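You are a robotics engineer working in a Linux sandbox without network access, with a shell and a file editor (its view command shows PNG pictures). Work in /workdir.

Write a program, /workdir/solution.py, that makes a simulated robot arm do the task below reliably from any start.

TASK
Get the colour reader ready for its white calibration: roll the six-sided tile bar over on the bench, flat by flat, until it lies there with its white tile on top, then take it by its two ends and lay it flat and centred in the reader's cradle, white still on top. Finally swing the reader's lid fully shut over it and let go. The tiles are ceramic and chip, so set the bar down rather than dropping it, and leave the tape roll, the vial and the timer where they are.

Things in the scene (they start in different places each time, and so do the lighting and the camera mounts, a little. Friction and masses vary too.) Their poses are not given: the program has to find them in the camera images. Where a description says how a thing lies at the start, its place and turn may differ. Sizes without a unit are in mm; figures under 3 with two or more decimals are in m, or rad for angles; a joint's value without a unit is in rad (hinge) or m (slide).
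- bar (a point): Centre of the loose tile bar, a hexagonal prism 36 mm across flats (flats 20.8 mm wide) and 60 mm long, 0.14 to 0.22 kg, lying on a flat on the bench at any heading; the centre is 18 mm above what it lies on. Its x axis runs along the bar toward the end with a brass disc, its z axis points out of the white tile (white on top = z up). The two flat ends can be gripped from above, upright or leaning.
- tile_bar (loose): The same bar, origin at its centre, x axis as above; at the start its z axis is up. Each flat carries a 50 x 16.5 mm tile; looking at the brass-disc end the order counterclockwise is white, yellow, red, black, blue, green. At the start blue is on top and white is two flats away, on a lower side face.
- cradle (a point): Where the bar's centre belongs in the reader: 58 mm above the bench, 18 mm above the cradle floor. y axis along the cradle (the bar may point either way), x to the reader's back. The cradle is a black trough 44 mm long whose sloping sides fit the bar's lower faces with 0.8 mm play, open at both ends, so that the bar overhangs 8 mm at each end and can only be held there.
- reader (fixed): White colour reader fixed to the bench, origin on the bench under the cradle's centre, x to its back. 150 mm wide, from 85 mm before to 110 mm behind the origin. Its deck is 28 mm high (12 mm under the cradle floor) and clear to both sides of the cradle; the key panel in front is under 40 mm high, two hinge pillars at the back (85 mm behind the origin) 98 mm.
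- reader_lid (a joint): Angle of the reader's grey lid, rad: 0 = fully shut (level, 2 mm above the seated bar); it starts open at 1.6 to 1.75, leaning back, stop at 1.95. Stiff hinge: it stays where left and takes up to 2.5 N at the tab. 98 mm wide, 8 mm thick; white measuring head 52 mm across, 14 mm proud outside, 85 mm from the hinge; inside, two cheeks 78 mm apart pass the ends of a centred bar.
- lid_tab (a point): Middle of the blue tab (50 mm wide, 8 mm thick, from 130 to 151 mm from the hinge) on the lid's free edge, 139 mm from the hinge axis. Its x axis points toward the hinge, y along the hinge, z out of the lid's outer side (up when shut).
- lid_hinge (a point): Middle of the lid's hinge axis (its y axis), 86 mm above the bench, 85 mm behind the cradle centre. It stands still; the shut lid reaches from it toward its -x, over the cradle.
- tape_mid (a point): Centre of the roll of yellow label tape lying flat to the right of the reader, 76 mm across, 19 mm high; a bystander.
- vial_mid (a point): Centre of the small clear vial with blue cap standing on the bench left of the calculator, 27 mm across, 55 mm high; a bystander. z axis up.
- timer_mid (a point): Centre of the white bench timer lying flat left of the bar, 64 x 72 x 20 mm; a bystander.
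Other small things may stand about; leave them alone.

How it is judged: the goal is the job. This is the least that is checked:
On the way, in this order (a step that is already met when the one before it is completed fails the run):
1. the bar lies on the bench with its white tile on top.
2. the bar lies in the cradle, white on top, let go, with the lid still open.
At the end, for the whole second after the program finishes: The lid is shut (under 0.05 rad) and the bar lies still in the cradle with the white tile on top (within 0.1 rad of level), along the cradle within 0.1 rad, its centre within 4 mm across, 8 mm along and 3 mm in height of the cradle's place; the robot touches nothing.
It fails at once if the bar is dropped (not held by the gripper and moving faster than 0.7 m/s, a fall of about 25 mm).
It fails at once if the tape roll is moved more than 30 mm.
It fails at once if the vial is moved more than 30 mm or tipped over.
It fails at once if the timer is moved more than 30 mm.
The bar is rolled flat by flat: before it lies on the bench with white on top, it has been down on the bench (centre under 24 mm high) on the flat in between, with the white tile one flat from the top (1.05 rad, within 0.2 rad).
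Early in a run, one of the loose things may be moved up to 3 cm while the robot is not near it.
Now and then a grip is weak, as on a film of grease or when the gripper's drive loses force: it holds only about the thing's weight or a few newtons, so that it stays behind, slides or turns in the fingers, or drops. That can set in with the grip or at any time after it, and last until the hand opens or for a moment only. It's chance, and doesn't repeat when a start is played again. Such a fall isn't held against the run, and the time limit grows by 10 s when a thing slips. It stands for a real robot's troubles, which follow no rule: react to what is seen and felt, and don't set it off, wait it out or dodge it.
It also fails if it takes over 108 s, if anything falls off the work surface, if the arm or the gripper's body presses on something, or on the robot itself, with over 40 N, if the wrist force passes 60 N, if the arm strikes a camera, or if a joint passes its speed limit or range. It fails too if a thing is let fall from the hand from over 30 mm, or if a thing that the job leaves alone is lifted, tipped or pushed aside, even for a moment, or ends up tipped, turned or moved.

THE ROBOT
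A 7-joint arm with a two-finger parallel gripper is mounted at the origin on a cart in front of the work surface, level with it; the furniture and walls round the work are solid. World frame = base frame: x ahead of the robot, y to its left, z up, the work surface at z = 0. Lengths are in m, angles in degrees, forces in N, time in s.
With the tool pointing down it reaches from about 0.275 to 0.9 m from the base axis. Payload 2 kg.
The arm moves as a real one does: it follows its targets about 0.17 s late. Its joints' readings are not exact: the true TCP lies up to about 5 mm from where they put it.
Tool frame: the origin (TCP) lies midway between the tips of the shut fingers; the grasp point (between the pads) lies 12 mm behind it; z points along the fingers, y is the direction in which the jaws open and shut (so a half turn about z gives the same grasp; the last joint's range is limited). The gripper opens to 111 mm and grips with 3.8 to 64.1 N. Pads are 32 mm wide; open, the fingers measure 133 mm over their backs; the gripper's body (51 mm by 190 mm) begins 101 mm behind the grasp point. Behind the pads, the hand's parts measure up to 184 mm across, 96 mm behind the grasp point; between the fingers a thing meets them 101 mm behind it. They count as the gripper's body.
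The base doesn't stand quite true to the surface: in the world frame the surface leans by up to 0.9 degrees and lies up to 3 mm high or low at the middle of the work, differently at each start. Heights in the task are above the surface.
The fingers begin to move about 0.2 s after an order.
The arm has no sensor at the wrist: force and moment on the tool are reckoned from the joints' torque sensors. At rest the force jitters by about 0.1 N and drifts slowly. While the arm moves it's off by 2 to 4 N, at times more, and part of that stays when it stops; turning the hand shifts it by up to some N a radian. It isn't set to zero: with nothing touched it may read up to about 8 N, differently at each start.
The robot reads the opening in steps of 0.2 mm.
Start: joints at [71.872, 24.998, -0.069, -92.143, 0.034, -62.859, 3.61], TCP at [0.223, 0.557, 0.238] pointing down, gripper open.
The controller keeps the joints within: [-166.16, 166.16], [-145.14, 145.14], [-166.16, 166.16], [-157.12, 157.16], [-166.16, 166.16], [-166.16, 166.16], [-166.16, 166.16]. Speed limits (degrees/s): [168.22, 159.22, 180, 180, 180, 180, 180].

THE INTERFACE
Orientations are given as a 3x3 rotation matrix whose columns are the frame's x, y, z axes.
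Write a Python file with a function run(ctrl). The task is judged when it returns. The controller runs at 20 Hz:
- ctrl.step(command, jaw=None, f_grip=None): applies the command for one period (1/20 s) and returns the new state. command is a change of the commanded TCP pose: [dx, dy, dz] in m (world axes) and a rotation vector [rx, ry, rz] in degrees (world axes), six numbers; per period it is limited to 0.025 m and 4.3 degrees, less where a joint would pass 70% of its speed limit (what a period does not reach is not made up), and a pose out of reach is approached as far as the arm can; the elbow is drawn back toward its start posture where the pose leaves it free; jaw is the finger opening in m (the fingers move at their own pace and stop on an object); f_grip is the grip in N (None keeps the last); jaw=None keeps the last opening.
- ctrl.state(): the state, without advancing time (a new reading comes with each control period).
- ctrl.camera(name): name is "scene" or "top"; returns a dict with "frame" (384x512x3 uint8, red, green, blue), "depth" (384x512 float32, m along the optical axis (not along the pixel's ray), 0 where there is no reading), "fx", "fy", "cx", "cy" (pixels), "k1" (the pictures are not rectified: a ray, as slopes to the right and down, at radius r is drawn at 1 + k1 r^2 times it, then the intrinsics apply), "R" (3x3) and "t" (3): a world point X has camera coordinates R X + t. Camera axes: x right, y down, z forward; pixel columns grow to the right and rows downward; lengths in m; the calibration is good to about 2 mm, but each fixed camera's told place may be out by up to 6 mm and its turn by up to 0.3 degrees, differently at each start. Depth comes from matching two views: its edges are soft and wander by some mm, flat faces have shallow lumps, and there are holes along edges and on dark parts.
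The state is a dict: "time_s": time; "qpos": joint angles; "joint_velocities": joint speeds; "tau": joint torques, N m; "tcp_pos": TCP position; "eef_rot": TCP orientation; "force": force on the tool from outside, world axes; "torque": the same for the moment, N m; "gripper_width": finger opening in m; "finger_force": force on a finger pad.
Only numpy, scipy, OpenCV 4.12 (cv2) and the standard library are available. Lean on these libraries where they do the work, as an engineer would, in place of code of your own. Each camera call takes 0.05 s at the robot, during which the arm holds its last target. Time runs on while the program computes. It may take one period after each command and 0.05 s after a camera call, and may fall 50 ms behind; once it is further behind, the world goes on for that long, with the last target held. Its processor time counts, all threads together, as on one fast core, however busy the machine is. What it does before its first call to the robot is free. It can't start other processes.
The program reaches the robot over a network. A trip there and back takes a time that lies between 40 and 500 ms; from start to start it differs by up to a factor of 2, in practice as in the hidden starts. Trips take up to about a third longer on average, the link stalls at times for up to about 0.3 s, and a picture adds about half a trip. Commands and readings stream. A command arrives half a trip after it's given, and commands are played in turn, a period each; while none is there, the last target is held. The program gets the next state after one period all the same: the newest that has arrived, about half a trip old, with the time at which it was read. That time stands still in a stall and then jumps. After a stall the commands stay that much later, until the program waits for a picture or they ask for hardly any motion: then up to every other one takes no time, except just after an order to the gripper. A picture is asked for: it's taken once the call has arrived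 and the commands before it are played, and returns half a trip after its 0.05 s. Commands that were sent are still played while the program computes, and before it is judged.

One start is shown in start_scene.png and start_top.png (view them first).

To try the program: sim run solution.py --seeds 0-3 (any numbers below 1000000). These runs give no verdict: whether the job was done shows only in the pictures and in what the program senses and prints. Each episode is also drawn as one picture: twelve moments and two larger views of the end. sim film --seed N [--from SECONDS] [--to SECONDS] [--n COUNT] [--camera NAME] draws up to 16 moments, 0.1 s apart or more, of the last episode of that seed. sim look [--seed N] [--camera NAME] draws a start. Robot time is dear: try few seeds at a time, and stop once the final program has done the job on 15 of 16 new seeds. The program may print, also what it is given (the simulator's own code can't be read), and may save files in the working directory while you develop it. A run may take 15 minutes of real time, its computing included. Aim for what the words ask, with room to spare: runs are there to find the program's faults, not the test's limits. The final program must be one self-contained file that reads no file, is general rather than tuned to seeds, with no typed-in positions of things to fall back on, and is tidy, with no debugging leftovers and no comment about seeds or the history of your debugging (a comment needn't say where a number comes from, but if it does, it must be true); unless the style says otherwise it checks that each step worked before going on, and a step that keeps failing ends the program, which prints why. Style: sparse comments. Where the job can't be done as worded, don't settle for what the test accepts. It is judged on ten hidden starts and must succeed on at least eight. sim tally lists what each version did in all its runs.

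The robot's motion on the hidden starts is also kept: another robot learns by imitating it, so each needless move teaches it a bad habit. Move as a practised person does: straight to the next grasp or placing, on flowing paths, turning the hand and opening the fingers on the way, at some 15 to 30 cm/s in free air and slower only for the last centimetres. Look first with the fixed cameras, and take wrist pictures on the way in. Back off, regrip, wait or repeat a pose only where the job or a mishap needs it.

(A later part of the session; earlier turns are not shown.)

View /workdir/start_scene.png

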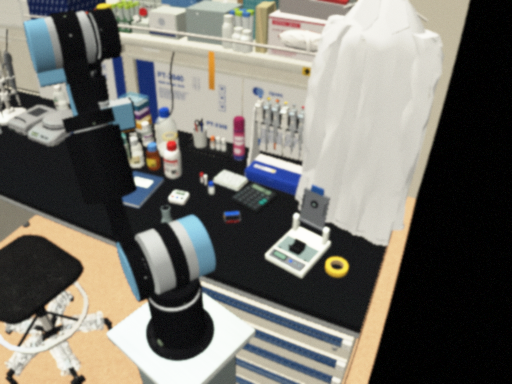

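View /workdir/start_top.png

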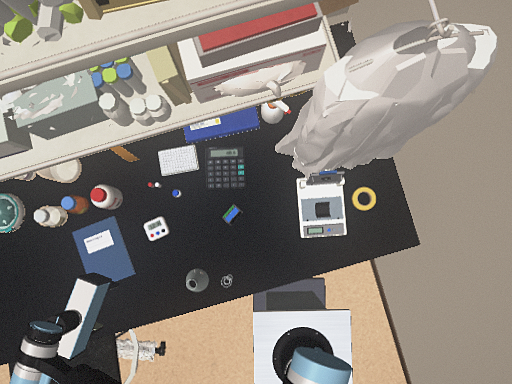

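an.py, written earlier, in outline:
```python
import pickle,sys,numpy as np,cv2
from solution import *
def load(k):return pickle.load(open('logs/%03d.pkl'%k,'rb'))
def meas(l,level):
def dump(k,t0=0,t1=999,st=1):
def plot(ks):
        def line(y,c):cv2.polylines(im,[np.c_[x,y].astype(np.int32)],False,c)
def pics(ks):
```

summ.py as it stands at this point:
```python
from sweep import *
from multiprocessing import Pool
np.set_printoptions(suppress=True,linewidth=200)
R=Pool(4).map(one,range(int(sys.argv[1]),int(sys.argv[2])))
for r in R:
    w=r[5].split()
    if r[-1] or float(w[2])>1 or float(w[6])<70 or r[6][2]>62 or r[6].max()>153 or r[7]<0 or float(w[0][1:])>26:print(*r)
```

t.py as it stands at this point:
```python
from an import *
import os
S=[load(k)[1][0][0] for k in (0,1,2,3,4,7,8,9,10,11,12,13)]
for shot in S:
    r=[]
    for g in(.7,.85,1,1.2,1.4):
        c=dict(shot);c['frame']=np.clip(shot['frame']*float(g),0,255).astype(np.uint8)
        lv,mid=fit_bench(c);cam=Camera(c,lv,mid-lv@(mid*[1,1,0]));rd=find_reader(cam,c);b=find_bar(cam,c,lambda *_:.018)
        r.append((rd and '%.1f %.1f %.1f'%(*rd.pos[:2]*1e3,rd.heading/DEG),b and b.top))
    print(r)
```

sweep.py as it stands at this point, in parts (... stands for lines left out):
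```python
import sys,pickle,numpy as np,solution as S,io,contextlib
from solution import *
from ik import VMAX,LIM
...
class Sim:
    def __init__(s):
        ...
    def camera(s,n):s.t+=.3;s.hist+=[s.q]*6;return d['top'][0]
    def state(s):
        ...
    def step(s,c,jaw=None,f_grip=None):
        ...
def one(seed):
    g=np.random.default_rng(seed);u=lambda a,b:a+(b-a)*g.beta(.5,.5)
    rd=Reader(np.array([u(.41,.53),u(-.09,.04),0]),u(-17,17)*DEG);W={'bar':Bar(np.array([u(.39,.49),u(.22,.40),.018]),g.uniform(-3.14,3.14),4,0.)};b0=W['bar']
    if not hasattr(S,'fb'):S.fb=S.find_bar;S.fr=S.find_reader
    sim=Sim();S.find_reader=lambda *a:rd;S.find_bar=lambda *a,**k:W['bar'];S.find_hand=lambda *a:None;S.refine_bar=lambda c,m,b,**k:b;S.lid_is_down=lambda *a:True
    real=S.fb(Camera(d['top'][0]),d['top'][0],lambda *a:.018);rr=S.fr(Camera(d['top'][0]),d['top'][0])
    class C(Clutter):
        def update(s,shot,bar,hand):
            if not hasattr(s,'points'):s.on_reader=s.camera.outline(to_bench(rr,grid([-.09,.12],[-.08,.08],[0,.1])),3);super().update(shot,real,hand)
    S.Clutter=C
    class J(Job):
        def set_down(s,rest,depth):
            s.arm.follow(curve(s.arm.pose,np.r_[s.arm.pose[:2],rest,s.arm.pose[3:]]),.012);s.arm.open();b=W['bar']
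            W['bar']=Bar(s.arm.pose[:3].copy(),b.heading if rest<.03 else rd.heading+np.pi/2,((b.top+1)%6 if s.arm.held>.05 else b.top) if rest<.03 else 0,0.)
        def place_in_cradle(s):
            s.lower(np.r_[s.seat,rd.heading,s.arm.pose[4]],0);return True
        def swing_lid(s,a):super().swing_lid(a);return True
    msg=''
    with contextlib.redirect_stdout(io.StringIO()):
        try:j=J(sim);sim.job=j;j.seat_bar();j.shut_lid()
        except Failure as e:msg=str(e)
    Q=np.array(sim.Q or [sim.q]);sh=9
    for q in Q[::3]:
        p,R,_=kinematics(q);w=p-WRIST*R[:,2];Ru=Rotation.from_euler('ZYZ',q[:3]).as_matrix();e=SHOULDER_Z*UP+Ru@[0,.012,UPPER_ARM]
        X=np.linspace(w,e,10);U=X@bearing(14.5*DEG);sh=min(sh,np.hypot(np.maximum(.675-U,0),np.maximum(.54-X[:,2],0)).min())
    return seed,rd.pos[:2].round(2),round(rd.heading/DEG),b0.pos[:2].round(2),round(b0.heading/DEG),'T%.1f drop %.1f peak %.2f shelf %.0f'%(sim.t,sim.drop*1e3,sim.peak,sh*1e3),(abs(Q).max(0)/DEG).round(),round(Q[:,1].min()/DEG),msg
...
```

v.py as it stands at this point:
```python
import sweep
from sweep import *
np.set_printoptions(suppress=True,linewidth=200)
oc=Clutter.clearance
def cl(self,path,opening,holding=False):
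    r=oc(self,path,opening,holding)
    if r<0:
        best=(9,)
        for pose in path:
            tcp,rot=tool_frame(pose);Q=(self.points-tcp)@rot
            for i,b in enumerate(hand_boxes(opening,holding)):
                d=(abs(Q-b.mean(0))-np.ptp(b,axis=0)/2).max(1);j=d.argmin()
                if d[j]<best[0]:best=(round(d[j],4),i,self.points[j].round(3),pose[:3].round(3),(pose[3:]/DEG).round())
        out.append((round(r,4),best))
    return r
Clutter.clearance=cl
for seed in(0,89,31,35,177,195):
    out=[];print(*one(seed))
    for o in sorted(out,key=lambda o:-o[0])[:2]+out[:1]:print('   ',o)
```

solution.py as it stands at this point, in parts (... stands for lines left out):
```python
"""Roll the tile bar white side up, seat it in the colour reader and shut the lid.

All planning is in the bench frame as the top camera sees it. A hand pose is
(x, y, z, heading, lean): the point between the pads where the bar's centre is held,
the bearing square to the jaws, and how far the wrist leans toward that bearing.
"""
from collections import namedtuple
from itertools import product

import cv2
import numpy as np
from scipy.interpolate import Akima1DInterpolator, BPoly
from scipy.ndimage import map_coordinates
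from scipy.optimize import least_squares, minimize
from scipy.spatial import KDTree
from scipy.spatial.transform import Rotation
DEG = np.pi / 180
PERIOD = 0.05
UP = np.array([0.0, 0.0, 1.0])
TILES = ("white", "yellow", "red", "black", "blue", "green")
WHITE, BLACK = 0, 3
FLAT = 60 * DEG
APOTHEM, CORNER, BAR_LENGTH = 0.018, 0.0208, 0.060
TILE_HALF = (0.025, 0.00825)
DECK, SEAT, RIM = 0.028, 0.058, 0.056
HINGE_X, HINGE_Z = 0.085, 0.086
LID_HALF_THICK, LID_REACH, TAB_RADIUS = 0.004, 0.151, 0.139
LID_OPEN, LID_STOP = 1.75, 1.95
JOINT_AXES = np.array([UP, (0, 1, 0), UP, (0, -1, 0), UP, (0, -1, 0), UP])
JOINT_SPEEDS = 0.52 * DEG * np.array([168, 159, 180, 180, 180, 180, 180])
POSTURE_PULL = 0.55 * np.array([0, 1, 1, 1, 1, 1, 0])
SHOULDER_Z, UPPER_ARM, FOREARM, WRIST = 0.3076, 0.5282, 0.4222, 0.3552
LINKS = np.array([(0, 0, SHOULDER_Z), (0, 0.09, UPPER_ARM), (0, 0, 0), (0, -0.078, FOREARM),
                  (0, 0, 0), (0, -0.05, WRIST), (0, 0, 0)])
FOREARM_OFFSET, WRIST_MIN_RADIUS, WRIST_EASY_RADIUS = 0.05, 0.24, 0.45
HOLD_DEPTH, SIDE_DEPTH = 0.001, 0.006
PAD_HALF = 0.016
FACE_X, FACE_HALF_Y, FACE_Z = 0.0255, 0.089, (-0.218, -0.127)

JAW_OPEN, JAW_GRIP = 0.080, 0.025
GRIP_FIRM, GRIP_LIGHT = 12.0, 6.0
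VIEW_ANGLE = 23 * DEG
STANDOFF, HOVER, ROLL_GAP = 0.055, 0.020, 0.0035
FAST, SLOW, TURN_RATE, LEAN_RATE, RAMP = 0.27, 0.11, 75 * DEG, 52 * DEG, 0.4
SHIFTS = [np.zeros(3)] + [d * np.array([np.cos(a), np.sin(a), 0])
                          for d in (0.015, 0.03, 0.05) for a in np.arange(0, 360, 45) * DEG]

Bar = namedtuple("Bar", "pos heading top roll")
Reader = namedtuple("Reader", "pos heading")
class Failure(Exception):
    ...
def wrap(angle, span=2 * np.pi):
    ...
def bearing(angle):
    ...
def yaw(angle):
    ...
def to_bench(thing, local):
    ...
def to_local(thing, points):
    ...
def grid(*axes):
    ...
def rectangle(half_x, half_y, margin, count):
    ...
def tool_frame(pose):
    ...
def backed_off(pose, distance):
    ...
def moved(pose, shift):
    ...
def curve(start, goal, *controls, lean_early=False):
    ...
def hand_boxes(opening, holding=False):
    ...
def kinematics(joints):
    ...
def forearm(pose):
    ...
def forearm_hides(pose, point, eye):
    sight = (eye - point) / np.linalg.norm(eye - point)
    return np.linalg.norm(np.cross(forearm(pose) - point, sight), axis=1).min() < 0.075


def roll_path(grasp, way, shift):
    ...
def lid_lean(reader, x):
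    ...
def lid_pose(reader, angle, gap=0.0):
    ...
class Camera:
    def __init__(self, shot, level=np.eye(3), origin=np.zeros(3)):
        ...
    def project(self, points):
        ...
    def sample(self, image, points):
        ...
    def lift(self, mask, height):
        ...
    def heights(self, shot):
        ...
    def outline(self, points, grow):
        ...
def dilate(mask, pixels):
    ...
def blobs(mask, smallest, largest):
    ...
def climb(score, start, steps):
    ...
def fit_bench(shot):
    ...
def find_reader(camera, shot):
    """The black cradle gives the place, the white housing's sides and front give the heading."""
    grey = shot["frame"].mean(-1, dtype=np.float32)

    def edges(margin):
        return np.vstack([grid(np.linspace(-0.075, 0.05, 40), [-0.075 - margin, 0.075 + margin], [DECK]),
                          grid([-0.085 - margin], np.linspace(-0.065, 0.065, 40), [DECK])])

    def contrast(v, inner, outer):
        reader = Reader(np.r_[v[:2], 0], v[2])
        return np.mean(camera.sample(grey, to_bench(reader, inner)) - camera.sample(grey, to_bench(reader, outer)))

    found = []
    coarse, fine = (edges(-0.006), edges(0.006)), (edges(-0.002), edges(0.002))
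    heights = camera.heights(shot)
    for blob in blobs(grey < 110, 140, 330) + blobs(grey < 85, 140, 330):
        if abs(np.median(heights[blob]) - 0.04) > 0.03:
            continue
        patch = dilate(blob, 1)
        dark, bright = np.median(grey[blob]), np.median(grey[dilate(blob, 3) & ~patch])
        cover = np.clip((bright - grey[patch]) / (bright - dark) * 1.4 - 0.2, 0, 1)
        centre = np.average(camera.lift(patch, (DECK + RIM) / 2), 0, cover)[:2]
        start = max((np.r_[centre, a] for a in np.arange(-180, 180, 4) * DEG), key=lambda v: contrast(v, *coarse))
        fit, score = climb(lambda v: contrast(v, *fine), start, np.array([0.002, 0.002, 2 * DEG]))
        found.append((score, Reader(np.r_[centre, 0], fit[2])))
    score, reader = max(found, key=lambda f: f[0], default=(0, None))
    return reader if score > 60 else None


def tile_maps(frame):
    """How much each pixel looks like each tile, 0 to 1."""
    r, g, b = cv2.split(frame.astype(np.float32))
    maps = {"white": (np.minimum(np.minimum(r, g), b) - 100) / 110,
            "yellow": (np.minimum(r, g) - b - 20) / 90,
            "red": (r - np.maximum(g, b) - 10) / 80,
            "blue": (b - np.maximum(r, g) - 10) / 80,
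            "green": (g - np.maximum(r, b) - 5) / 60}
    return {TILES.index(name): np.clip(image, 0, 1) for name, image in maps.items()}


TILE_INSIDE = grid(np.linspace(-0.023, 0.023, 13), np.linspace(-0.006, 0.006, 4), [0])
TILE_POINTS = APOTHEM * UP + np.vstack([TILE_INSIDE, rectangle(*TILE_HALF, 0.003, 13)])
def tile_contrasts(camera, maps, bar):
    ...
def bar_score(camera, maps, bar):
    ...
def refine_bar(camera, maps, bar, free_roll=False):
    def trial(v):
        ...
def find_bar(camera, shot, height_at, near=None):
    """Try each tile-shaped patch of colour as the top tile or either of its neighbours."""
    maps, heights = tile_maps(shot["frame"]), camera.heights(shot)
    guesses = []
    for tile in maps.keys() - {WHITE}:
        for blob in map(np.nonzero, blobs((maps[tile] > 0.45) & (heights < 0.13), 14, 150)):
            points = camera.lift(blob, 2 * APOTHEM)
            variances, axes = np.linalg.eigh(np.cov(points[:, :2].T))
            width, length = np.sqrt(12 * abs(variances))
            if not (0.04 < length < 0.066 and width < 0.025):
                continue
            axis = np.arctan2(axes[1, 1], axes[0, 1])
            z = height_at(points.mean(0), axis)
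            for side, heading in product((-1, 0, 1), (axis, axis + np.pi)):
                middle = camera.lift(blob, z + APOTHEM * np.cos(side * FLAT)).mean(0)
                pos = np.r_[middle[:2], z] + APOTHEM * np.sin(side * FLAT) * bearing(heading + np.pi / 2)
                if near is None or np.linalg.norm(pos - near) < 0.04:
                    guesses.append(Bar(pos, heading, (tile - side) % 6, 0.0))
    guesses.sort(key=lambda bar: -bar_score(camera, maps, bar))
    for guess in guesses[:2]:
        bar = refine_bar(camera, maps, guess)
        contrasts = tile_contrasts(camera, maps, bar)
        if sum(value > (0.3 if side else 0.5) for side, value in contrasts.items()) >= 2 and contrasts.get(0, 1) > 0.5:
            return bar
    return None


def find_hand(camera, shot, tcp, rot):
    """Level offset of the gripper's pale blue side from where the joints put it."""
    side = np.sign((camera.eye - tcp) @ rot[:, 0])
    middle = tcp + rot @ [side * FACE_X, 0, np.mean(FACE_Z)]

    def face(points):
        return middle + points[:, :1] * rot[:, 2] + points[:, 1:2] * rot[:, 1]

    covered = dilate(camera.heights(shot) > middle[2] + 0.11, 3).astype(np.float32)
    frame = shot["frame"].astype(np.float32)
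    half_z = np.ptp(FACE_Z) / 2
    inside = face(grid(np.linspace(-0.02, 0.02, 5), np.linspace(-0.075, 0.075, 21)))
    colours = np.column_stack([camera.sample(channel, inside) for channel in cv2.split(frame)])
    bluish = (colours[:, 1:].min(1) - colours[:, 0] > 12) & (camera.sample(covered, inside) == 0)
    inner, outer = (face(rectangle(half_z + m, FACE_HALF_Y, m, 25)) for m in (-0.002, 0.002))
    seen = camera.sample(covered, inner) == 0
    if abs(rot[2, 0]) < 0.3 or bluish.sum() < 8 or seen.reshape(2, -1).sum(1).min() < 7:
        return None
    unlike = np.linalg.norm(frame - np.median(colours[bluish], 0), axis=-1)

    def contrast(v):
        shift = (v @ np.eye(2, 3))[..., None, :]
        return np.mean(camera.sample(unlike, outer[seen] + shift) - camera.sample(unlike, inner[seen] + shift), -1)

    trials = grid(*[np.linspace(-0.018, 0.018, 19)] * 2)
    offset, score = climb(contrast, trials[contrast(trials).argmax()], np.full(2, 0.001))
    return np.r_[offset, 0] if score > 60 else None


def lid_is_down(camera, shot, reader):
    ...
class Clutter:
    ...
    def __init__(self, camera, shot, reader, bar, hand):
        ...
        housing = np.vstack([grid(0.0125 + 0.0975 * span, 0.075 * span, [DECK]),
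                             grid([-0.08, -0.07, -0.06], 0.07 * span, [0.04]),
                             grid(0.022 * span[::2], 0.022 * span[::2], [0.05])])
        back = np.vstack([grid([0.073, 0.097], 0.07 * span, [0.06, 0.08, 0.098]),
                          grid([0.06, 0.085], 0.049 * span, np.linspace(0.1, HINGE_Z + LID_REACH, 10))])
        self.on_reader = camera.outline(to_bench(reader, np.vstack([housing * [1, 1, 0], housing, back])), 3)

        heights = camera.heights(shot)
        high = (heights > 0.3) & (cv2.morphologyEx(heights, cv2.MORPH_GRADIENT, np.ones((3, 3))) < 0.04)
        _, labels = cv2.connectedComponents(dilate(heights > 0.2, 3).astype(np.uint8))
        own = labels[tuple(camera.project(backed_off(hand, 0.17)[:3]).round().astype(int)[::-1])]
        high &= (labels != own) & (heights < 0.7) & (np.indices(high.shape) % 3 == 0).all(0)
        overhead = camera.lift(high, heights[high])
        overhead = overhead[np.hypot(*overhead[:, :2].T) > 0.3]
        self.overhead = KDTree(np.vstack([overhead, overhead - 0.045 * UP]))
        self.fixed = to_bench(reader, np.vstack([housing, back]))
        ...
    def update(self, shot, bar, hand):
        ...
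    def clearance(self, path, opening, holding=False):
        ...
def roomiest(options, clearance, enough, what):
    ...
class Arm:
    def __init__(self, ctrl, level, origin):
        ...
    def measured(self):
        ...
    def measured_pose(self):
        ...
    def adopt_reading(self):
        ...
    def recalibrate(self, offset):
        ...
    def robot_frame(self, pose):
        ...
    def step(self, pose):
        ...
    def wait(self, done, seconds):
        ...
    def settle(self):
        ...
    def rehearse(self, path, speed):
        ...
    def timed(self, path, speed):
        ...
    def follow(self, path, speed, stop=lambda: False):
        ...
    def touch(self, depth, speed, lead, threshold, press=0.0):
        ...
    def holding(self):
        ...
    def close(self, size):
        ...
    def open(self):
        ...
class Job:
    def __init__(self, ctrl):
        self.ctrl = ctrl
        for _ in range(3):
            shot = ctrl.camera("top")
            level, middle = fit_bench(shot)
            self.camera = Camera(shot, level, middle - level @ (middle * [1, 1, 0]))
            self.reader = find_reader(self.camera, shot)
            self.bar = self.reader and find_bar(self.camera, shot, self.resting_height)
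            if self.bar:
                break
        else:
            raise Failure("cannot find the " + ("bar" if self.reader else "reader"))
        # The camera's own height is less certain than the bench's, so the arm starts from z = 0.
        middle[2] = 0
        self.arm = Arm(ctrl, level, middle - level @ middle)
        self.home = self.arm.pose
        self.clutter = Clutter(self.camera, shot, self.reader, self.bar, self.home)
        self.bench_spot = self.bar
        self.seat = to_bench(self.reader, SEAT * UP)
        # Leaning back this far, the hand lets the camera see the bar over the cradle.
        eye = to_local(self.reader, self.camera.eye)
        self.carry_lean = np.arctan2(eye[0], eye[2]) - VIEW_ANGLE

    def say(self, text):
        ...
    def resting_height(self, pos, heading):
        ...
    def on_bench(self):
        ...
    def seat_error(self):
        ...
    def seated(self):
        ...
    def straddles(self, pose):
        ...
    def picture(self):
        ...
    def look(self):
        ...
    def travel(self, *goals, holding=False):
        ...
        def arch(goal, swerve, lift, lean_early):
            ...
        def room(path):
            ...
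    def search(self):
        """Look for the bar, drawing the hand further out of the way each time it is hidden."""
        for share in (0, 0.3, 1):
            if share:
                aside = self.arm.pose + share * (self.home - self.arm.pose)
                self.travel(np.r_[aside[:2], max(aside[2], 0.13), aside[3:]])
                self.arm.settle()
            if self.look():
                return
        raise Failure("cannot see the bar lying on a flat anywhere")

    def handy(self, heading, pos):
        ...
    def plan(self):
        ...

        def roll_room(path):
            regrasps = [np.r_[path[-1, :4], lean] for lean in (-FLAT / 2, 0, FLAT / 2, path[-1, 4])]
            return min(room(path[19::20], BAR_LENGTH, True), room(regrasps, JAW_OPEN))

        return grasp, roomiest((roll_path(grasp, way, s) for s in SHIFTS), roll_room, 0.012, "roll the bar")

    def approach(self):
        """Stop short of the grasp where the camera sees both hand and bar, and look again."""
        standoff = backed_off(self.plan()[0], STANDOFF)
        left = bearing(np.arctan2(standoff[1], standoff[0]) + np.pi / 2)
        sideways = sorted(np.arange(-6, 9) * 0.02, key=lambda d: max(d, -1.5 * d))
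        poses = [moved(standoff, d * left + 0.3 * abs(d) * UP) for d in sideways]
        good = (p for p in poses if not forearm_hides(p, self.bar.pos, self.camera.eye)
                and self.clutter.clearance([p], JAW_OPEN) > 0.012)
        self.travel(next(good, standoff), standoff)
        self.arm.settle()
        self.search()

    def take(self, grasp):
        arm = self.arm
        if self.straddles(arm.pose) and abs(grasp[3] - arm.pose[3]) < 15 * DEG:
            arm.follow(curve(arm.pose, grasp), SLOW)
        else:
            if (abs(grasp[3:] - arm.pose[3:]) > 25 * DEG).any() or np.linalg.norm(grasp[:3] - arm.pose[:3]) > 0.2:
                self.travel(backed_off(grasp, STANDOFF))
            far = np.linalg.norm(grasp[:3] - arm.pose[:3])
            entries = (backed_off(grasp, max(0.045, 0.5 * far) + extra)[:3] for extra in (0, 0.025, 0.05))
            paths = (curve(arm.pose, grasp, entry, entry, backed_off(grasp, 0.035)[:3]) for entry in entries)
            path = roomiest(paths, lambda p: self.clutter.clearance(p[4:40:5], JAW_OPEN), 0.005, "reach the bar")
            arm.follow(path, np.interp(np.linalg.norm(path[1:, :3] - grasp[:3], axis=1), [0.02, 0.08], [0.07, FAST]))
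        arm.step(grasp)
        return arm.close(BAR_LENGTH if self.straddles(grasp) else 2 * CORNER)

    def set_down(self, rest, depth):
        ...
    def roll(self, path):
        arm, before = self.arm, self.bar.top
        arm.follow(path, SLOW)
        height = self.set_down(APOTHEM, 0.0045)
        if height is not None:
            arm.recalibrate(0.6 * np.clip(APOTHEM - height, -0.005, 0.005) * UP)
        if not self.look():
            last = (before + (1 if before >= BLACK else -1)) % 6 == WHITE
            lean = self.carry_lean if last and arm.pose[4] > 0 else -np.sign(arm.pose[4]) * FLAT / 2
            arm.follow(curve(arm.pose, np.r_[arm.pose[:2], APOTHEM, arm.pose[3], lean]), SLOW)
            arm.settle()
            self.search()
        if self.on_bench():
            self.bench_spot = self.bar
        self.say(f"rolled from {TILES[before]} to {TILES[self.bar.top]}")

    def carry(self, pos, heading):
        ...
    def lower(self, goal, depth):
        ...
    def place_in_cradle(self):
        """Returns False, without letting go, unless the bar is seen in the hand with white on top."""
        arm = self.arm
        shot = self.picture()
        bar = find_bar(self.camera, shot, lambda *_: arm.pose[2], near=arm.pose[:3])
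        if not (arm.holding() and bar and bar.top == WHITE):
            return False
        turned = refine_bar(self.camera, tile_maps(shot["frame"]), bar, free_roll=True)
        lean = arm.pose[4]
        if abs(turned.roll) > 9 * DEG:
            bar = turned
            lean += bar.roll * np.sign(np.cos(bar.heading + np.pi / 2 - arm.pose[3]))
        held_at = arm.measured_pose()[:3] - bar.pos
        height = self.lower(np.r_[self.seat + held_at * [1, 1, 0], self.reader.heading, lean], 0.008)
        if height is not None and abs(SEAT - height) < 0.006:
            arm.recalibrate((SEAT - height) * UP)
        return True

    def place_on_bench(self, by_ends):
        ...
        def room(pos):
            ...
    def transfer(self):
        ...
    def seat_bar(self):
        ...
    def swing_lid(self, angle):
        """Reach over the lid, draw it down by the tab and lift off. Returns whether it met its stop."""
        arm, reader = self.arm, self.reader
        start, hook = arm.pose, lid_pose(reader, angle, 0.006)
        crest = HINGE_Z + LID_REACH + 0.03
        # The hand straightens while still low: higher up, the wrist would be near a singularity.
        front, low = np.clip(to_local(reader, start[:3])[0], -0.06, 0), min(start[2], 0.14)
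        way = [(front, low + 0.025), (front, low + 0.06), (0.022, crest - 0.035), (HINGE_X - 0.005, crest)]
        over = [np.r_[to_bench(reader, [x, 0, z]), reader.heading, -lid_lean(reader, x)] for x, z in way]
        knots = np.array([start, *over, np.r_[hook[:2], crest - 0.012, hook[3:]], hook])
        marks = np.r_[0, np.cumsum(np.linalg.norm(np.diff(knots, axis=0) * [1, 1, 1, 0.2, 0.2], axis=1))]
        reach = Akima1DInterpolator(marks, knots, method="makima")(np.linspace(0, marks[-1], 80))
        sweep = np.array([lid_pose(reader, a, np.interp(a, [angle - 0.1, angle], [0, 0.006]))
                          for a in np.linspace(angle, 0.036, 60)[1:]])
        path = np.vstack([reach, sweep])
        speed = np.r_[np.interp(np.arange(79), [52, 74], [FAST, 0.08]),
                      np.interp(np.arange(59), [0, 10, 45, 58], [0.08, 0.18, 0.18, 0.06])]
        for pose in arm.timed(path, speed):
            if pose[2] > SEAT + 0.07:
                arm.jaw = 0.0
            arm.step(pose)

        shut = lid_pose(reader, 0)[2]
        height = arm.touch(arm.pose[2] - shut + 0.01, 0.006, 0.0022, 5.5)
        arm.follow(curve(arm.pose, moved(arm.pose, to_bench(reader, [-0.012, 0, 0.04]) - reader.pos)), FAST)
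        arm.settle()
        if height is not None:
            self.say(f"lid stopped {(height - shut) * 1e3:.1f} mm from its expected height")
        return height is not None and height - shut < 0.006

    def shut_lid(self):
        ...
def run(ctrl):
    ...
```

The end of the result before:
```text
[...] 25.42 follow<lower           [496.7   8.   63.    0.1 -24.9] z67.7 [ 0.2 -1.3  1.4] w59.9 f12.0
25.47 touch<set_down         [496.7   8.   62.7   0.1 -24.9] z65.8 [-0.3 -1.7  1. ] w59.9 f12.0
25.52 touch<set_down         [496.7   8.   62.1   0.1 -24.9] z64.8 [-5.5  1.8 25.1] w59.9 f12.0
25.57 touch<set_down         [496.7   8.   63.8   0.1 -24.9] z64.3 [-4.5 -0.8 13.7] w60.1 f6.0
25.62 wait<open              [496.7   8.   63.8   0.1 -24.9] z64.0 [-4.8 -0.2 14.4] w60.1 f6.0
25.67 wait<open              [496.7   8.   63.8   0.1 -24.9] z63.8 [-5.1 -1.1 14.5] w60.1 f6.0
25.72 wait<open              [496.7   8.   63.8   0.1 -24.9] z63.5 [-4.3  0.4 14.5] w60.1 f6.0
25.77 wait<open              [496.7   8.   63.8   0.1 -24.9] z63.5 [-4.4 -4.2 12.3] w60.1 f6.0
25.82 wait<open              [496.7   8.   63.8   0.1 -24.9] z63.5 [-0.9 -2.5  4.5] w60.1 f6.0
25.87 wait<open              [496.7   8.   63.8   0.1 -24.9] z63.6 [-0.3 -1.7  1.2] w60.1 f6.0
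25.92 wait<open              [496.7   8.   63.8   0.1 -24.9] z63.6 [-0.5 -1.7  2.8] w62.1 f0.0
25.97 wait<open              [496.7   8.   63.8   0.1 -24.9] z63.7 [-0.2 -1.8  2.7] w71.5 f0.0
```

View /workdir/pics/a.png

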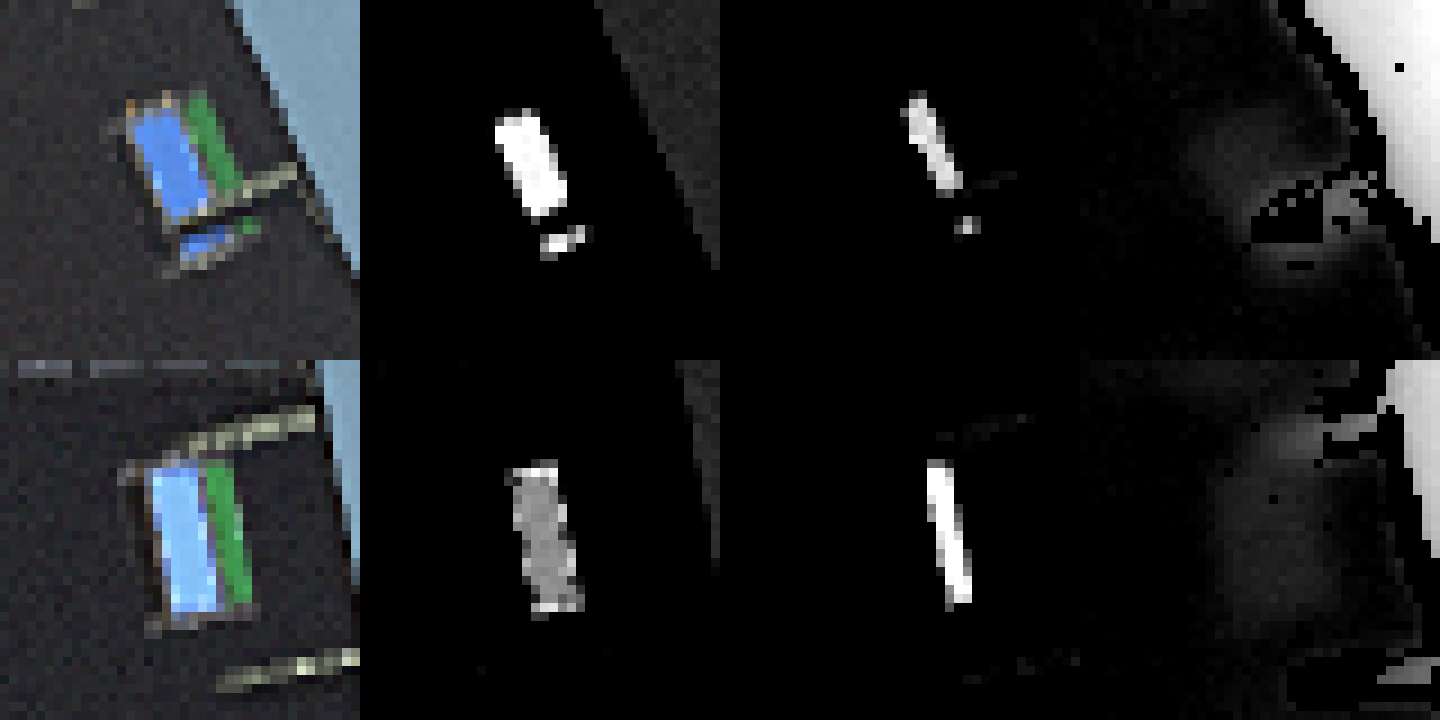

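```bash
cd /workdir; python3 - <<'E'
s=open('solution.py').read()
def rep(a,b):
    global s
    assert s.count(a)==1,a
    s=s.replace(a,b)
rep('''"blue": (b - np.maximum(r, g) - 10) / 80,''','''"blue": (b - 0.7 * g - 0.3 * r - 25) / 40,''')
rep('''"green": (g - np.maximum(r, b) - 5) / 60}''','''"green": (g - np.maximum(r, b) - 5) / 50}''')
rep("""        for blob in map(np.nonzero, blobs((maps[tile] > 0.45) & (heights < 0.13), 14, 150)):
""","""        coloured = (maps[tile] > 0.5) & (heights < 0.13)
        for patch in blobs(dilate(coloured, 2), 80, 420):  # Grown, to bridge a finger lying across the tile.
            blob = np.nonzero(patch & coloured)
            if len(blob[0]) < 14:
                continue
""")
rep("""        if sum(value > (0.3 if side else 0.5) for side, value in contrasts.items()) >= 2 and contrasts.get(0, 1) > 0.5:
""","""        if sum(value > 0.3 for value in contrasts.values()) >= 2 and contrasts.get(0, 1) > 0.42:
""")
rep('''"""The black cradle gives the place, the white housing's sides and front give the heading."""''','''"""The black cradle gives the place, the white housing's sides the heading, the lid the back."""''')
rep("""        return np.vstack([grid(np.linspace(-0.075, 0.05, 40), [-0.075 - margin, 0.075 + margin], [DECK]),
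                          grid([-0.085 - margin], np.linspace(-0.065, 0.065, 40), [DECK])])
""","""        return grid(np.linspace(-0.07, 0.07, 50), [-0.075 - margin, 0.075 + margin], [DECK])
""")
rep("""np.arange(-180, 180, 4) * DEG""","""np.arange(-90, 90, 3) * DEG""")
rep("""        fit, score = climb(lambda v: contrast(v, *fine), start, np.array([0.002, 0.002, 2 * DEG]))
        found.append((score, Reader(np.r_[centre, 0], fit[2])))
""","""        (_, heading), score = climb(lambda v: contrast(centre, v, *fine), start, np.array([0.002, 2 * DEG]))
        both_ways = Reader(np.r_[centre, 0], heading), Reader(np.r_[centre, 0], wrap(heading + np.pi))
        found.append((score, max(both_ways, key=lambda r: camera.sample(heights.clip(0), to_bench(r, lid)).mean())))
""")
rep("""    def contrast(v, inner, outer):
        reader = Reader(np.r_[v[:2], 0], v[2])
""","""    def contrast(centre, v, inner, outer):
        reader = Reader(np.r_[centre, 0] + v[0] * bearing(v[1] + np.pi / 2), v[1])
""")
rep("""        start = max((np.r_[centre, a] for a in np.arange(-90, 90, 3) * DEG), key=lambda v: contrast(v, *coarse))
""","""        start = max(grid([0], np.arange(-90, 90, 3) * DEG), key=lambda v: contrast(centre, v, *coarse))
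""")
rep("""    heights = camera.heights(shot)
    for blob in blobs(grey < 110, 140, 330) + blobs(grey < 85, 140, 330):
""","""    heights = camera.heights(shot)
    lid = grid(HINGE_X + np.linspace(-0.01, 0.02, 7), np.linspace(-0.045, 0.045, 13), [HINGE_Z])
    for blob in (b for limit in (85, 110, 135) for b in blobs(grey < limit, 140, 330)):
""")
rep("np.linspace(-0.018, 0.018, 19)] * 2","np.linspace(-0.022, 0.022, 23)] * 2")
rep("axis=1).min() < 0.075","axis=1).min() < 0.085")
i=s.index("    def approach(");j=s.index("    def take(")
s=s[:i]+'''    def approach(self):
        """Pause on the way in, if need be with the turn unfinished, where the camera sees hand and bar."""
        grasp = self.plan()[0]
        left = bearing(np.arctan2(grasp[1], grasp[0]) + np.pi / 2)
        to_turn = self.arm.pose[3] - grasp[3]
        options = sorted(product((LOOK_BACK, STANDOFF), np.arange(0, 76, 15) * DEG, (0, 0.03, 0.06)),
                         key=lambda o: (LOOK_BACK - o[0]) / 0.02 + o[1] / (30 * DEG) + o[2] / 0.04)
        poses = (moved(backed_off(grasp + [0, 0, 0, np.clip(to_turn, -turn, turn), 0], back), aside * left)
                 for back, turn, aside in options)
        good = (p for p in poses if not forearm_hides(p, self.bar.pos, self.camera.eye)
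                and self.clutter.clearance([p], JAW_OPEN) > 0.015)
        self.travel(*islice(good, 2), backed_off(grasp, STANDOFF))
        self.arm.settle()
        self.search()

'''+s[j:]
rep("from itertools import product","from itertools import islice, product")
rep("STANDOFF, HOVER, ROLL_GAP = 0.055,","LOOK_BACK, STANDOFF, HOVER, ROLL_GAP = 0.09, 0.055,")
rep("""            if (abs(grasp[3:] - arm.pose[3:]) > 25 * DEG).any() or np.linalg.norm(grasp[:3] - arm.pose[:3]) > 0.2:
""","""            if (abs(grasp - arm.pose) > [0.15, 0.15, 0.15, 80 * DEG, 25 * DEG]).any():
""")
rep("for share in (0, 0.3, 1):","for share in (0, 0.5, 1):")
rep("""        if height is not None and abs(SEAT - height) < 0.006:
""","""        self.height_felt = height is not None and abs(SEAT - height) < 0.006
        if self.height_felt:
""")
rep("""        self.bench_spot = self.bar
        self.seat =""","""        self.bench_spot, self.height_felt = self.bar, False
        self.seat =""")
rep("np.linspace(angle, 0.036, 60)","np.linspace(angle, 0.036 if self.height_felt else 0.065, 60)")
rep("height - shut < 0.006","height - shut < 0.007")
open('solution.py','w').write(s)
E
cat > t.py <<'E'
from an import *
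import os
for k in (0,1,2,3,4,7,8,9,10,11,12,13,16,17,18):
    shot=load(k)[1][0][0];r=[]
    for g in(.7,.85,1,1.2,1.4):
        c=dict(shot);c['frame']=np.clip(shot['frame']*float(g),0,255).astype(np.uint8)
        lv,mid=fit_bench(c);cam=Camera(c,lv,mid-lv@(mid*[1,1,0]));rd=find_reader(cam,c);b=find_bar(cam,c,lambda *_:.018)
        r.append((rd and '%.1f %.1f %.1f'%(*rd.pos[:2]*1e3,rd.heading/DEG),b and b.top))
    print(k,r)
for k in range(len(os.listdir('logs'))):
    L,P,level=load(k);shot=P[0][0];lv,mid=fit_bench(shot);cam=Camera(shot,lv,mid-lv@(mid*[1,1,0]));rd=find_reader(cam,shot)
    j=Job.__new__(Job);j.reader=rd;r=[]
    for c,s,i in P:
        b=find_bar(cam,c,j.resting_height);t='-'
        if b:
            t=TILES[b.top][:3]+'%.2f'%sorted(tile_contrasts(cam,tile_maps(c['frame']),b).values())[-2]
            c=dict(c);c['frame']=c['frame'].copy();c['frame'][cam.outline(to_bench(b,grid([-.03,.03],[-.02,.02],[-.02,.04])),2)]=35
            if find_bar(cam,c,j.resting_height):t+='FALSE'
        r.append(t+('L' if lid_is_down(cam,c,rd) else ''))
    print(k,*r)
E
OMP_NUM_THREADS=1 python3 t.py
sed -i 's/u(.39,.49),u(.22,.40)/u(.40,.51),u(.17,.40)/' sweep.py; sed -i 's/>26:/>28:/' summ.py; OMP_NUM_THREADS=1 python3 summ.py 0 200
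```

```text
0 [('497.5 -33.5 -14.0', 4), ('497.5 -33.5 -14.0', 4), ('497.5 -33.5 -14.0', 4), ('497.5 -33.5 -14.0', 4), ('497.5 -33.5 -14.0', 4)]
1 [('480.1 -6.8 -11.8', 4), ('480.2 -6.8 -11.7', 4), ('480.2 -6.8 -11.7', 4), ('480.1 -6.8 -11.7', 4), ('480.1 -6.9 -11.8', 4)]
2 [('518.3 25.2 12.5', 4), ('518.3 25.1 12.5', 4), ('518.3 25.1 12.5', 4), ('518.2 25.1 12.5', 4), ('518.2 25.1 12.6', 4)]
3 [('449.6 -19.8 -12.2', 4), ('449.6 -19.8 -12.2', 4), ('449.6 -19.8 -12.2', 4), ('449.6 -19.8 -12.2', 4), ('449.6 -19.8 -12.1', 4)]
4 [('468.8 -76.0 2.6', 4), ('468.8 -76.0 2.6', 4), ('468.9 -76.0 2.6', 4), ('468.8 -76.0 2.5', 4), ('468.9 -75.9 2.5', 4)]
7 [('445.5 -56.2 -3.2', 4), ('445.5 -56.2 -3.2', 4), ('445.5 -56.2 -3.2', 4), ('445.5 -56.2 -3.2', 4), ('445.5 -56.2 -3.2', 4)]
8 [('473.2 8.4 -7.6', 4), ('473.2 8.3 -7.6', 4), ('473.3 8.4 -7.6', 4), ('473.2 8.3 -7.6', 4), ('473.2 8.3 -7.7', 4)]
9 [('450.0 27.8 8.4', 4), ('450.0 27.8 8.3', 4), ('449.2 30.3 8.3', 4), ('450.0 27.7 8.3', 4), ('450.0 27.7 8.3', 4)]
10 [('422.2 27.3 -6.5', 4), ('422.2 27.2 -6.4', 4), ('422.1 27.2 -6.5', 4), ('422.3 27.3 -6.5', 4), (None, 4)]
11 [('486.6 -14.4 8.1', 4), ('486.6 -14.4 8.1', 4), ('486.6 -14.4 8.1', 4), ('486.5 -14.4 8.0', 4), ('486.5 -14.5 8.0', 4)]
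12 [('468.1 -33.8 -10.1', 4), ('468.1 -33.8 -10.1', 4), ('468.2 -33.8 -10.1', 4), ('468.1 -33.8 -10.1', 4), ('468.3 -33.7 -10.1', 4)]
13 [('487.3 -65.1 -13.5', 4), ('487.3 -65.1 -13.5', 4), ('487.3 -65.1 -13.5', 4), ('487.3 -65.1 -13.5', 4), ('487.3 -65.2 -13.5', 4)]
16 [('454.1 -13.1 -5.7', 4), ('454.1 -13.2 -5.7', 4), ('454.1 -13.2 -5.7', 4), ('454.1 -13.2 -5.7', 4), ('454.1 -13.2 -5.7', 4)]
17 [('427.7 -51.0 10.6', 4), ('427.7 -51.0 10.6', 4), ('427.7 -51.0 10.6', 4), ('427.7 -51.0 10.6', 4), ('427.7 -51.0 10.6', None)]
18 [('493.9 9.9 0.2', 4), ('493.9 9.8 0.2', 4), ('493.8 9.9 0.2', 4), ('494.0 9.8 0.2', 4), ('493.9 9.8 0.2', 0)]
0 blu0.70 blu0.70 gre0.80 whi0.70 whi0.75 whi0.76 -L
1 blu0.68 blu0.65 gre0.67
2 blu0.79 blu0.62 gre0.73 whi0.78 whi0.72 whi0.73 -L
3 blu0.74 blu0.74 gre0.77 whi0.73 whi0.72 whi0.73 -L
4 blu0.75 blu0.74 gre0.78 whi0.76 whi0.73 whi0.72
5 blu0.75 blu0.74 gre0.79 whi0.75 whi0.73 whi0.71 -L
6 blu0.68 blu0.65 gre0.65 whi0.69 whi0.78 whi0.76 -L
7 blu0.74 blu0.73 gre0.73 whi0.66 whi0.72 whi0.69 -L
8 blu0.70 blu0.70 gre0.83 whi0.76 whi0.76 whi0.79 -L
9 blu0.76 blu0.80 gre0.67 whi0.72 whi0.69 whi0.73 -L
10 blu0.70 blu0.70 gre0.81 whi0.76 - whi0.79 whi0.79 whi0.71 whi0.75 -L
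11 blu0.71 blu0.69 bla0.72 red0.67 yel0.76 whi0.81 whi0.70 whi0.78 -L
12 blu0.63 blu0.62 gre0.79 whi0.72 whi0.67 whi0.70 whi0.67 whi0.57 whi0.63 -L
13 blu0.65 blu0.65 gre0.80 whi0.76 whi0.71 whi0.71 whi0.71 whi0.71 whi0.68 -L
14 blu0.65 blu0.65 gre0.78 whi0.76 whi0.74 whi0.72 whi0.72 whi0.74 whi0.69 -L
15 blu0.65 blu0.65 gre0.78 whi0.76 whi0.76 whi0.73 - whi0.73 whi0.75 whi0.76 whi0.69 whi0.69 -L
16 blu0.71 blu0.55 - blu0.73 gre0.75 whi0.69
17 blu0.76 - blu0.74 gre0.77 whi0.75 whi0.75 whi0.76 -L
18 blu0.77 blu0.79 - blu0.79 gre0.75 whi0.76 whi0.71 whi0.75 -L
0 [0.51 0.02] -3 [0.51 0.4 ] 83 T25.0 drop 0.0 peak 0.52 shelf 64 [ 85.  62.  35. 136.  19. 100.  77.] 11 
6 [ 0.5  -0.03] 10 [0.51 0.17] -177 T31.6 drop 0.0 peak 0.52 shelf 169 [ 72.  48.  43. 135.  48.  63. 116.] 14 
12 [ 0.42 -0.02] 7 [0.51 0.17] -141 T0.3 drop 0.0 peak 0.00 shelf 320 [72. 25.  0. 92.  0. 63.  4.] 25 no room to roll the bar
26 [ 0.51 -0.09] 6 [0.5  0.38] 2 T32.9 drop 0.0 peak 0.52 shelf 125 [ 72.  57.  44. 135.  33.  71.  82.] 12 
37 [ 0.47 -0.09] -6 [0.51 0.34] 125 T24.9 drop 0.0 peak 0.52 shelf 67 [ 72.  58.  31. 140.  22.  93.  13.] 11 
43 [ 0.53 -0.09] 13 [0.5  0.28] 164 T25.2 drop 0.0 peak 0.51 shelf 111 [ 72.  52.  65. 138.  36.  65.  87.] 13 
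49 [ 0.44 -0.05] 17 [0.5  0.22] 156 T25.3 drop 0.0 peak 0.52 shelf 109 [ 72.  50.  66. 147.  38.  64.  74.] 11 
65 [0.41 0.  ] 16 [0.51 0.4 ] 160 T31.8 drop 0.0 peak 0.52 shelf 89 [ 72.  59.  42. 144.  38.  89.  65.] 8 
68 [ 0.44 -0.02] -15 [0.5  0.18] 161 T25.7 drop 0.0 peak 0.52 shelf 122 [ 72.  50.  68. 143.  48.  63.  94.] 13 
71 [ 0.43 -0.01] 15 [0.5 0.4] 111 T24.8 drop 0.0 peak 0.52 shelf 60 [ 72.  60.  23. 146.  13.  98.  29.] 6 
72 [0.53 0.01] 12 [0.51 0.19] 147 T24.9 drop 0.0 peak 0.52 shelf 103 [ 72.  51.  64. 147.  30.  66.  69.] 13 
74 [ 0.47 -0.02] -17 [0.51 0.18] -144 T32.1 drop 0.0 peak 0.51 shelf 166 [ 83.  56.  47. 139.  28.  63. 109.] 10 
80 [ 0.53 -0.09] 13 [0.51 0.37] 39 T33.0 drop 0.0 peak 0.52 shelf 124 [ 76.  52.  35. 129.  43.  63. 115.] 14 
82 [0.45 0.04] 6 [0.51 0.18] 93 T30.5 drop 0.0 peak 0.52 shelf 74 [ 72.  54.  23. 142.  17.  86.  73.] 10 
89 [0.45 0.04] 8 [0.5  0.39] 89 T24.8 drop 0.0 peak 0.52 shelf 64 [ 83.  60.  34. 142.  16.  98.  65.] 8 
90 [ 0.44 -0.01] 16 [0.51 0.18] 3 T52.4 drop 0.0 peak 0.19 shelf 148 [ 72.  39.  15. 110.  11.  63.  25.] 24 the bar keeps missing its place
101 [ 0.49 -0.08] 12 [0.5 0.4] 142 T31.8 drop 0.0 peak 0.50 shelf 81 [ 72.  60.  25. 137.  19.  93.  75.] 11 
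106 [ 0.53 -0.08] 16 [0.48 0.39] 49 T25.8 drop 0.0 peak 0.51 shelf 67 [ 86.  62.  39. 141.  52.  83. 117.] 7 
109 [0.51 0.03] -14 [0.5 0.4] -19 T32.8 drop 0.0 peak 0.52 shelf 124 [ 79.  60.  44. 131.  33.  83.  63.] 16 
121 [ 0.51 -0.04] 2 [0.51 0.37] 40 T31.6 drop 0.0 peak 0.51 shelf 117 [ 80.  57.  30. 138.  49.  63. 124.] 7 
123 [ 0.53 -0.01] -15 [0.5  0.36] 117 T24.6 drop 0.0 peak 0.52 shelf 64 [ 77.  58.  42. 131.  25.  95.  29.] 16 
126 [ 0.41 -0.09] 3 [0.5 0.4] -142 T32.6 drop 0.0 peak 0.53 shelf 121 [ 72.  51.  32. 144.  44.  63. 120.] 10 
127 [ 0.42 -0.08] -9 [0.51 0.39] 161 T32.0 drop 0.0 peak 0.52 shelf 93 [ 72.  58.  37. 145.  30.  93.  62.] 8 
131 [0.47 0.03] -17 [0.51 0.4 ] 158 T31.8 drop 0.0 peak 0.52 shelf 89 [ 79.  58.  45. 134.  34.  94.  65.] 15 
147 [0.48 0.02] -16 [0.51 0.39] -178 T31.7 drop 0.0 peak 0.51 shelf 121 [ 74.  53.  46. 133.  46.  80.  93.] 17 
160 [ 0.47 -0.06] 9 [0.51 0.29] -26 T32.7 drop 0.0 peak 0.52 shelf 144 [ 72.  57.  51. 140.  23.  78.  58.] 11 
161 [ 0.45 -0.03] 14 [0.5  0.27] 164 T25.2 drop 0.0 peak 0.53 shelf 111 [ 72.  52.  66. 140.  37.  65.  86.] 12 
169 [ 0.44 -0.05] 0 [0.51 0.38] 7 T33.0 drop 0.0 peak 0.52 shelf 122 [ 72.  55.  43. 143.  33.  68.  94.] 10 
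173 [ 0.41 -0.06] -9 [0.5 0.4] -21 T33.4 drop 0.0 peak 0.52 shelf 122 [ 76.  59.  39. 146.  26.  82.  65.] 7 
178 [ 0.53 -0.09] -11 [0.42 0.18] -33 T27.4 drop 0.0 peak 0.53 shelf 182 [ 72.  57.  52. 146. 104.  65. 157.] 11
```

```bash
cd /workdir; python3 - <<'E'
s=open('solution.py').read()
def rep(a,b):
    global s
    assert s.count(a)==1,a
    s=s.replace(a,b)
rep("for limit in (85, 110, 135)","for limit in (105, 85, 130)")
rep("    found = []\n","")
rep("""        found.append((score, max(both_ways, key=lambda r: camera.sample(heights.clip(0), to_bench(r, lid)).mean())))
    score, reader = max(found, key=lambda f: f[0], default=(0, None))
    return reader if score > 60 else None
""","""        if score > 80:
            return max(both_ways, key=lambda reader: camera.sample(heights.clip(0), to_bench(reader, lid)).mean())
    return None
""")
rep('''    maps = {"white": (np.minimum(np.minimum(r, g), b) - 100) / 110,''','''    glaring_blue = (b > 245) * np.clip((b - r - 35) / 30, 0, 1)
    maps = {"white": (np.minimum(np.minimum(r, g), b) - 100) / 110 - glaring_blue,''')
rep('''(b - 0.7 * g - 0.3 * r - 25) / 40,''','''(b - 0.7 * g - 0.3 * r - 25) / 40 + glaring_blue,''')
open('solution.py','w').write(s)
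E
OMP_NUM_THREADS=1 python3 t.py | cut -c1-170; sed -i 's/for seed in(0,89,31,35,177,195)/for seed in(12,90)/; s/\[:2\]+out\[:1\]/[:3]+out[:3]/' v.py; cat > v.py <<'E'
import sweep
from sweep import *
np.set_printoptions(suppress=True,linewidth=200)
oc=Clutter.clearance
def cl(self,path,opening,holding=False):
    r=oc(self,path,opening,holding)
    if r<0.002:
        best=(9,)
        for pose in path:
            tcp,rot=tool_frame(pose);Q=(self.points-tcp)@rot
            for i,b in enumerate(hand_boxes(opening,holding)):
                d=(abs(Q-b.mean(0))-np.ptp(b,axis=0)/2).max(1);j=d.argmin()
                if d[j]<best[0]:best=(round(d[j],4),i,self.points[j].round(3),pose[:3].round(3),(pose[3:]/DEG).round())
        out.append((round(r,4),best))
    return r
Clutter.clearance=cl
for seed in(12,90):
    out=[];print(*one(seed))
    for o in out[:5]+out[-4:]:print('   ',*o)
E
OMP_NUM_THREADS=1 python3 v.py
```

```text
0 [('497.5 -33.5 -14.0', 4), ('497.5 -33.5 -14.0', 4), ('497.5 -33.5 -14.0', 4), ('497.5 -33.5 -14.0', 4), ('497.5 -33.5 -14.0', 4)]
1 [('480.1 -6.8 -11.7', 4), ('480.2 -6.8 -11.7', 4), ('480.2 -6.8 -11.7', 4), ('480.1 -6.8 -11.7', 4), ('480.2 -6.9 -11.8', 4)]
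2 [('518.3 25.2 12.5', 4), ('518.3 25.1 12.5', 4), ('518.3 25.1 12.5', 4), ('518.2 25.1 12.6', 4), ('518.2 25.1 12.6', 4)]
3 [('449.6 -19.8 -12.2', 4), ('449.6 -19.8 -12.2', 4), ('449.6 -19.8 -12.1', 4), ('449.6 -19.8 -12.2', 4), ('449.6 -19.8 -12.1', 4)]
4 [('468.8 -76.0 2.6', 4), ('468.8 -76.0 2.6', 4), ('468.9 -76.0 2.6', 4), ('468.8 -76.0 2.5', 4), ('469.1 -76.4 2.6', 4)]
7 [('445.5 -56.2 -3.2', 4), ('445.5 -56.2 -3.3', 4), ('445.5 -56.2 -3.2', 4), ('445.5 -56.2 -3.2', 4), ('445.5 -56.3 -3.2', 4)]
8 [('473.2 8.4 -7.6', 4), ('473.2 8.3 -7.6', 4), ('473.2 8.3 -7.6', 4), ('473.3 8.4 -7.6', 4), ('473.2 8.3 -7.7', 4)]
9 [('450.0 27.8 8.4', 4), ('450.0 27.8 8.3', 4), ('450.1 27.7 8.3', 4), ('450.1 27.7 8.3', 4), ('450.1 27.7 8.3', 4)]
10 [('422.2 27.3 -6.5', 4), ('422.2 27.3 -6.5', 4), ('422.3 27.3 -6.5', 4), ('422.3 27.3 -6.5', 4), (None, 4)]
11 [('486.6 -14.4 8.1', 4), ('486.6 -14.4 8.1', 4), ('486.6 -14.4 8.1', 4), ('486.5 -14.4 8.0', 4), ('486.5 -14.5 8.0', 4)]
12 [('468.1 -33.8 -10.1', 4), ('468.1 -33.8 -10.1', 4), ('468.1 -33.8 -10.1', 4), ('468.2 -33.8 -10.1', 4), ('468.1 -33.8 -10.0', 4)]
13 [('487.3 -65.1 -13.5', 4), ('487.3 -65.1 -13.5', 4), ('487.3 -65.1 -13.5', 4), ('487.3 -65.1 -13.5', 4), ('487.3 -65.2 -13.5', 4)]
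16 [('454.1 -13.2 -5.7', 4), ('454.1 -13.2 -5.8', 4), ('454.1 -13.2 -5.8', 4), ('454.2 -13.1 -5.7', 4), ('454.1 -13.1 -5.7', 4)]
17 [('427.7 -51.0 10.6', 4), ('427.7 -51.0 10.6', 4), ('427.7 -51.0 10.6', 4), ('427.8 -51.0 10.6', 4), ('427.7 -51.0 10.6', 4)]
18 [('493.9 9.9 0.2', 4), ('493.9 9.9 0.2', 4), ('493.9 9.8 0.2', 4), ('494.0 9.2 0.2', 4), ('493.9 9.8 0.2', 4)]
0 blu0.70 blu0.70 gre0.80 whi0.70 whi0.75 whi0.76 -L
1 blu0.68 blu0.65 gre0.67
2 blu0.79 blu0.62 gre0.73 whi0.78 whi0.72 whi0.73 -L
3 blu0.74 blu0.74 gre0.77 whi0.73 whi0.72 whi0.73 -L
4 blu0.75 blu0.74 gre0.78 whi0.76 whi0.73 whi0.72
5 blu0.75 blu0.74 gre0.79 whi0.75 whi0.73 whi0.71 -L
6 blu0.68 blu0.65 gre0.65 whi0.69 whi0.78 whi0.76 -L
7 blu0.74 blu0.73 gre0.73 whi0.66 whi0.72 whi0.69 -L
8 blu0.70 blu0.70 gre0.83 whi0.76 whi0.76 whi0.79 -L
9 blu0.76 blu0.80 gre0.67 whi0.72 whi0.69 whi0.73 -L
10 blu0.70 blu0.71 gre0.81 whi0.76 - whi0.79 whi0.79 whi0.71 whi0.75 -L
11 blu0.71 blu0.69 bla0.72 red0.67 yel0.76 whi0.81 whi0.70 whi0.78 -L
12 blu0.63 blu0.62 gre0.79 whi0.72 whi0.67 whi0.70 whi0.67 whi0.57 whi0.63 -L
13 blu0.65 blu0.65 gre0.80 whi0.76 whi0.71 whi0.71 whi0.71 whi0.71 whi0.68 -L
14 blu0.65 blu0.65 gre0.78 whi0.76 whi0.74 whi0.72 whi0.72 whi0.74 whi0.69 -L
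15 blu0.65 blu0.65 gre0.78 whi0.76 whi0.76 whi0.73 - whi0.73 whi0.75 whi0.76 whi0.69 whi0.69 -L
16 blu0.71 blu0.55 - blu0.73 gre0.75 whi0.69
17 blu0.76 - blu0.74 gre0.77 whi0.75 whi0.75 whi0.76 -L
18 blu0.77 blu0.79 - blu0.79 gre0.75 whi0.76 whi0.71 whi0.75 -L
12 [ 0.42 -0.02] 7 [0.51 0.17] -141 T0.3 drop 0.0 peak 0.00 shelf 320 [72. 25.  0. 92.  0. 63.  4.] 25 no room to roll the bar
    -0.0014 (np.float64(-0.0014), 1, array([0.558, 0.187, 0.028], dtype=float32), array([0.507, 0.17 , 0.018]), array([-51.,  17.]))
    -0.0349 (np.float64(-0.019), 2, array([0.65 , 0.072, 0.159], dtype=float32), array([0.52 , 0.154, 0.022]), array([-51.,  45.]))
    -0.0349 (np.float64(-0.019), 2, array([0.65 , 0.072, 0.159], dtype=float32), array([0.52 , 0.154, 0.022]), array([-51.,  45.]))
    -0.0277 (np.float64(-0.0249), 2, array([0.65 , 0.072, 0.159], dtype=float32), array([0.535, 0.154, 0.022]), array([-51.,  45.]))
    -0.0329 (np.float64(-0.0249), 2, array([0.65 , 0.072, 0.159], dtype=float32), array([0.535, 0.154, 0.022]), array([-51.,  45.]))
    -0.0453 (np.float64(-0.0252), 2, array([0.497, 0.037, 0.146], dtype=float32), array([0.516, 0.122, 0.024]), array([-51.,  25.]))
    -0.0453 (np.float64(-0.022), 2, array([0.648, 0.058, 0.132], dtype=float32), array([0.52 , 0.104, 0.022]), array([-51.,  45.]))
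    -0.0408 (np.float64(-0.0259), 2, array([0.67 , 0.078, 0.124], dtype=float32), array([0.555, 0.118, 0.022]), array([-51.,  45.]))
    -0.044 (np.float64(-0.0259), 2, array([0.67 , 0.078, 0.124], dtype=float32), array([0.555, 0.118, 0.022]), array([-51.,  45.]))
90 [ 0.44 -0.01] 16 [0.51 0.18] 3 T52.4 drop 0.0 peak 0.19 shelf 148 [ 72.  39.  15. 110.  11.  63.  25.] 24 the bar keeps missing its place
    -0.0036 (np.float64(-0.0036), 0, array([0.558, 0.187, 0.028], dtype=float32), array([0.51 , 0.176, 0.018]), array([ 93., -17.]))
    -0.0036 (np.float64(-0.0036), 0, array([0.558, 0.187, 0.028], dtype=float32), array([0.51 , 0.176, 0.018]), array([93., 17.]))
    -0.0036 (np.float64(-0.0036), 0, array([0.558, 0.187, 0.028], dtype=float32), array([0.51 , 0.176, 0.018]), array([ 93., -17.]))
    -0.0036 (np.float64(-0.0036), 0, array([0.558, 0.187, 0.028], dtype=float32), array([0.51 , 0.176, 0.018]), array([93., 17.]))
    -0.0228 (np.float64(-0.0228), 3, array([0.51 , 0.046, 0.237], dtype=float32), array([0.51 , 0.176, 0.018]), array([ 93., -30.]))
    -0.0148 (np.float64(-0.0148), 3, array([0.482, 0.052, 0.222], dtype=float32), array([0.46 , 0.176, 0.018]), array([ 93., -30.]))
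    -0.026 (np.float64(-0.026), 2, array([0.506, 0.059, 0.161], dtype=float32), array([0.475, 0.14 , 0.018]), array([ 93., -30.]))
    -0.0253 (np.float64(-0.0253), 2, array([0.488, 0.032, 0.176], dtype=float32), array([0.51 , 0.126, 0.018]), array([ 93., -30.]))
    -0.0259 (np.float64(-0.0259), 2, array([0.484, 0.046, 0.176], dtype=float32), array([0.545, 0.14 , 0.018]), array([ 93., -30.]))
```

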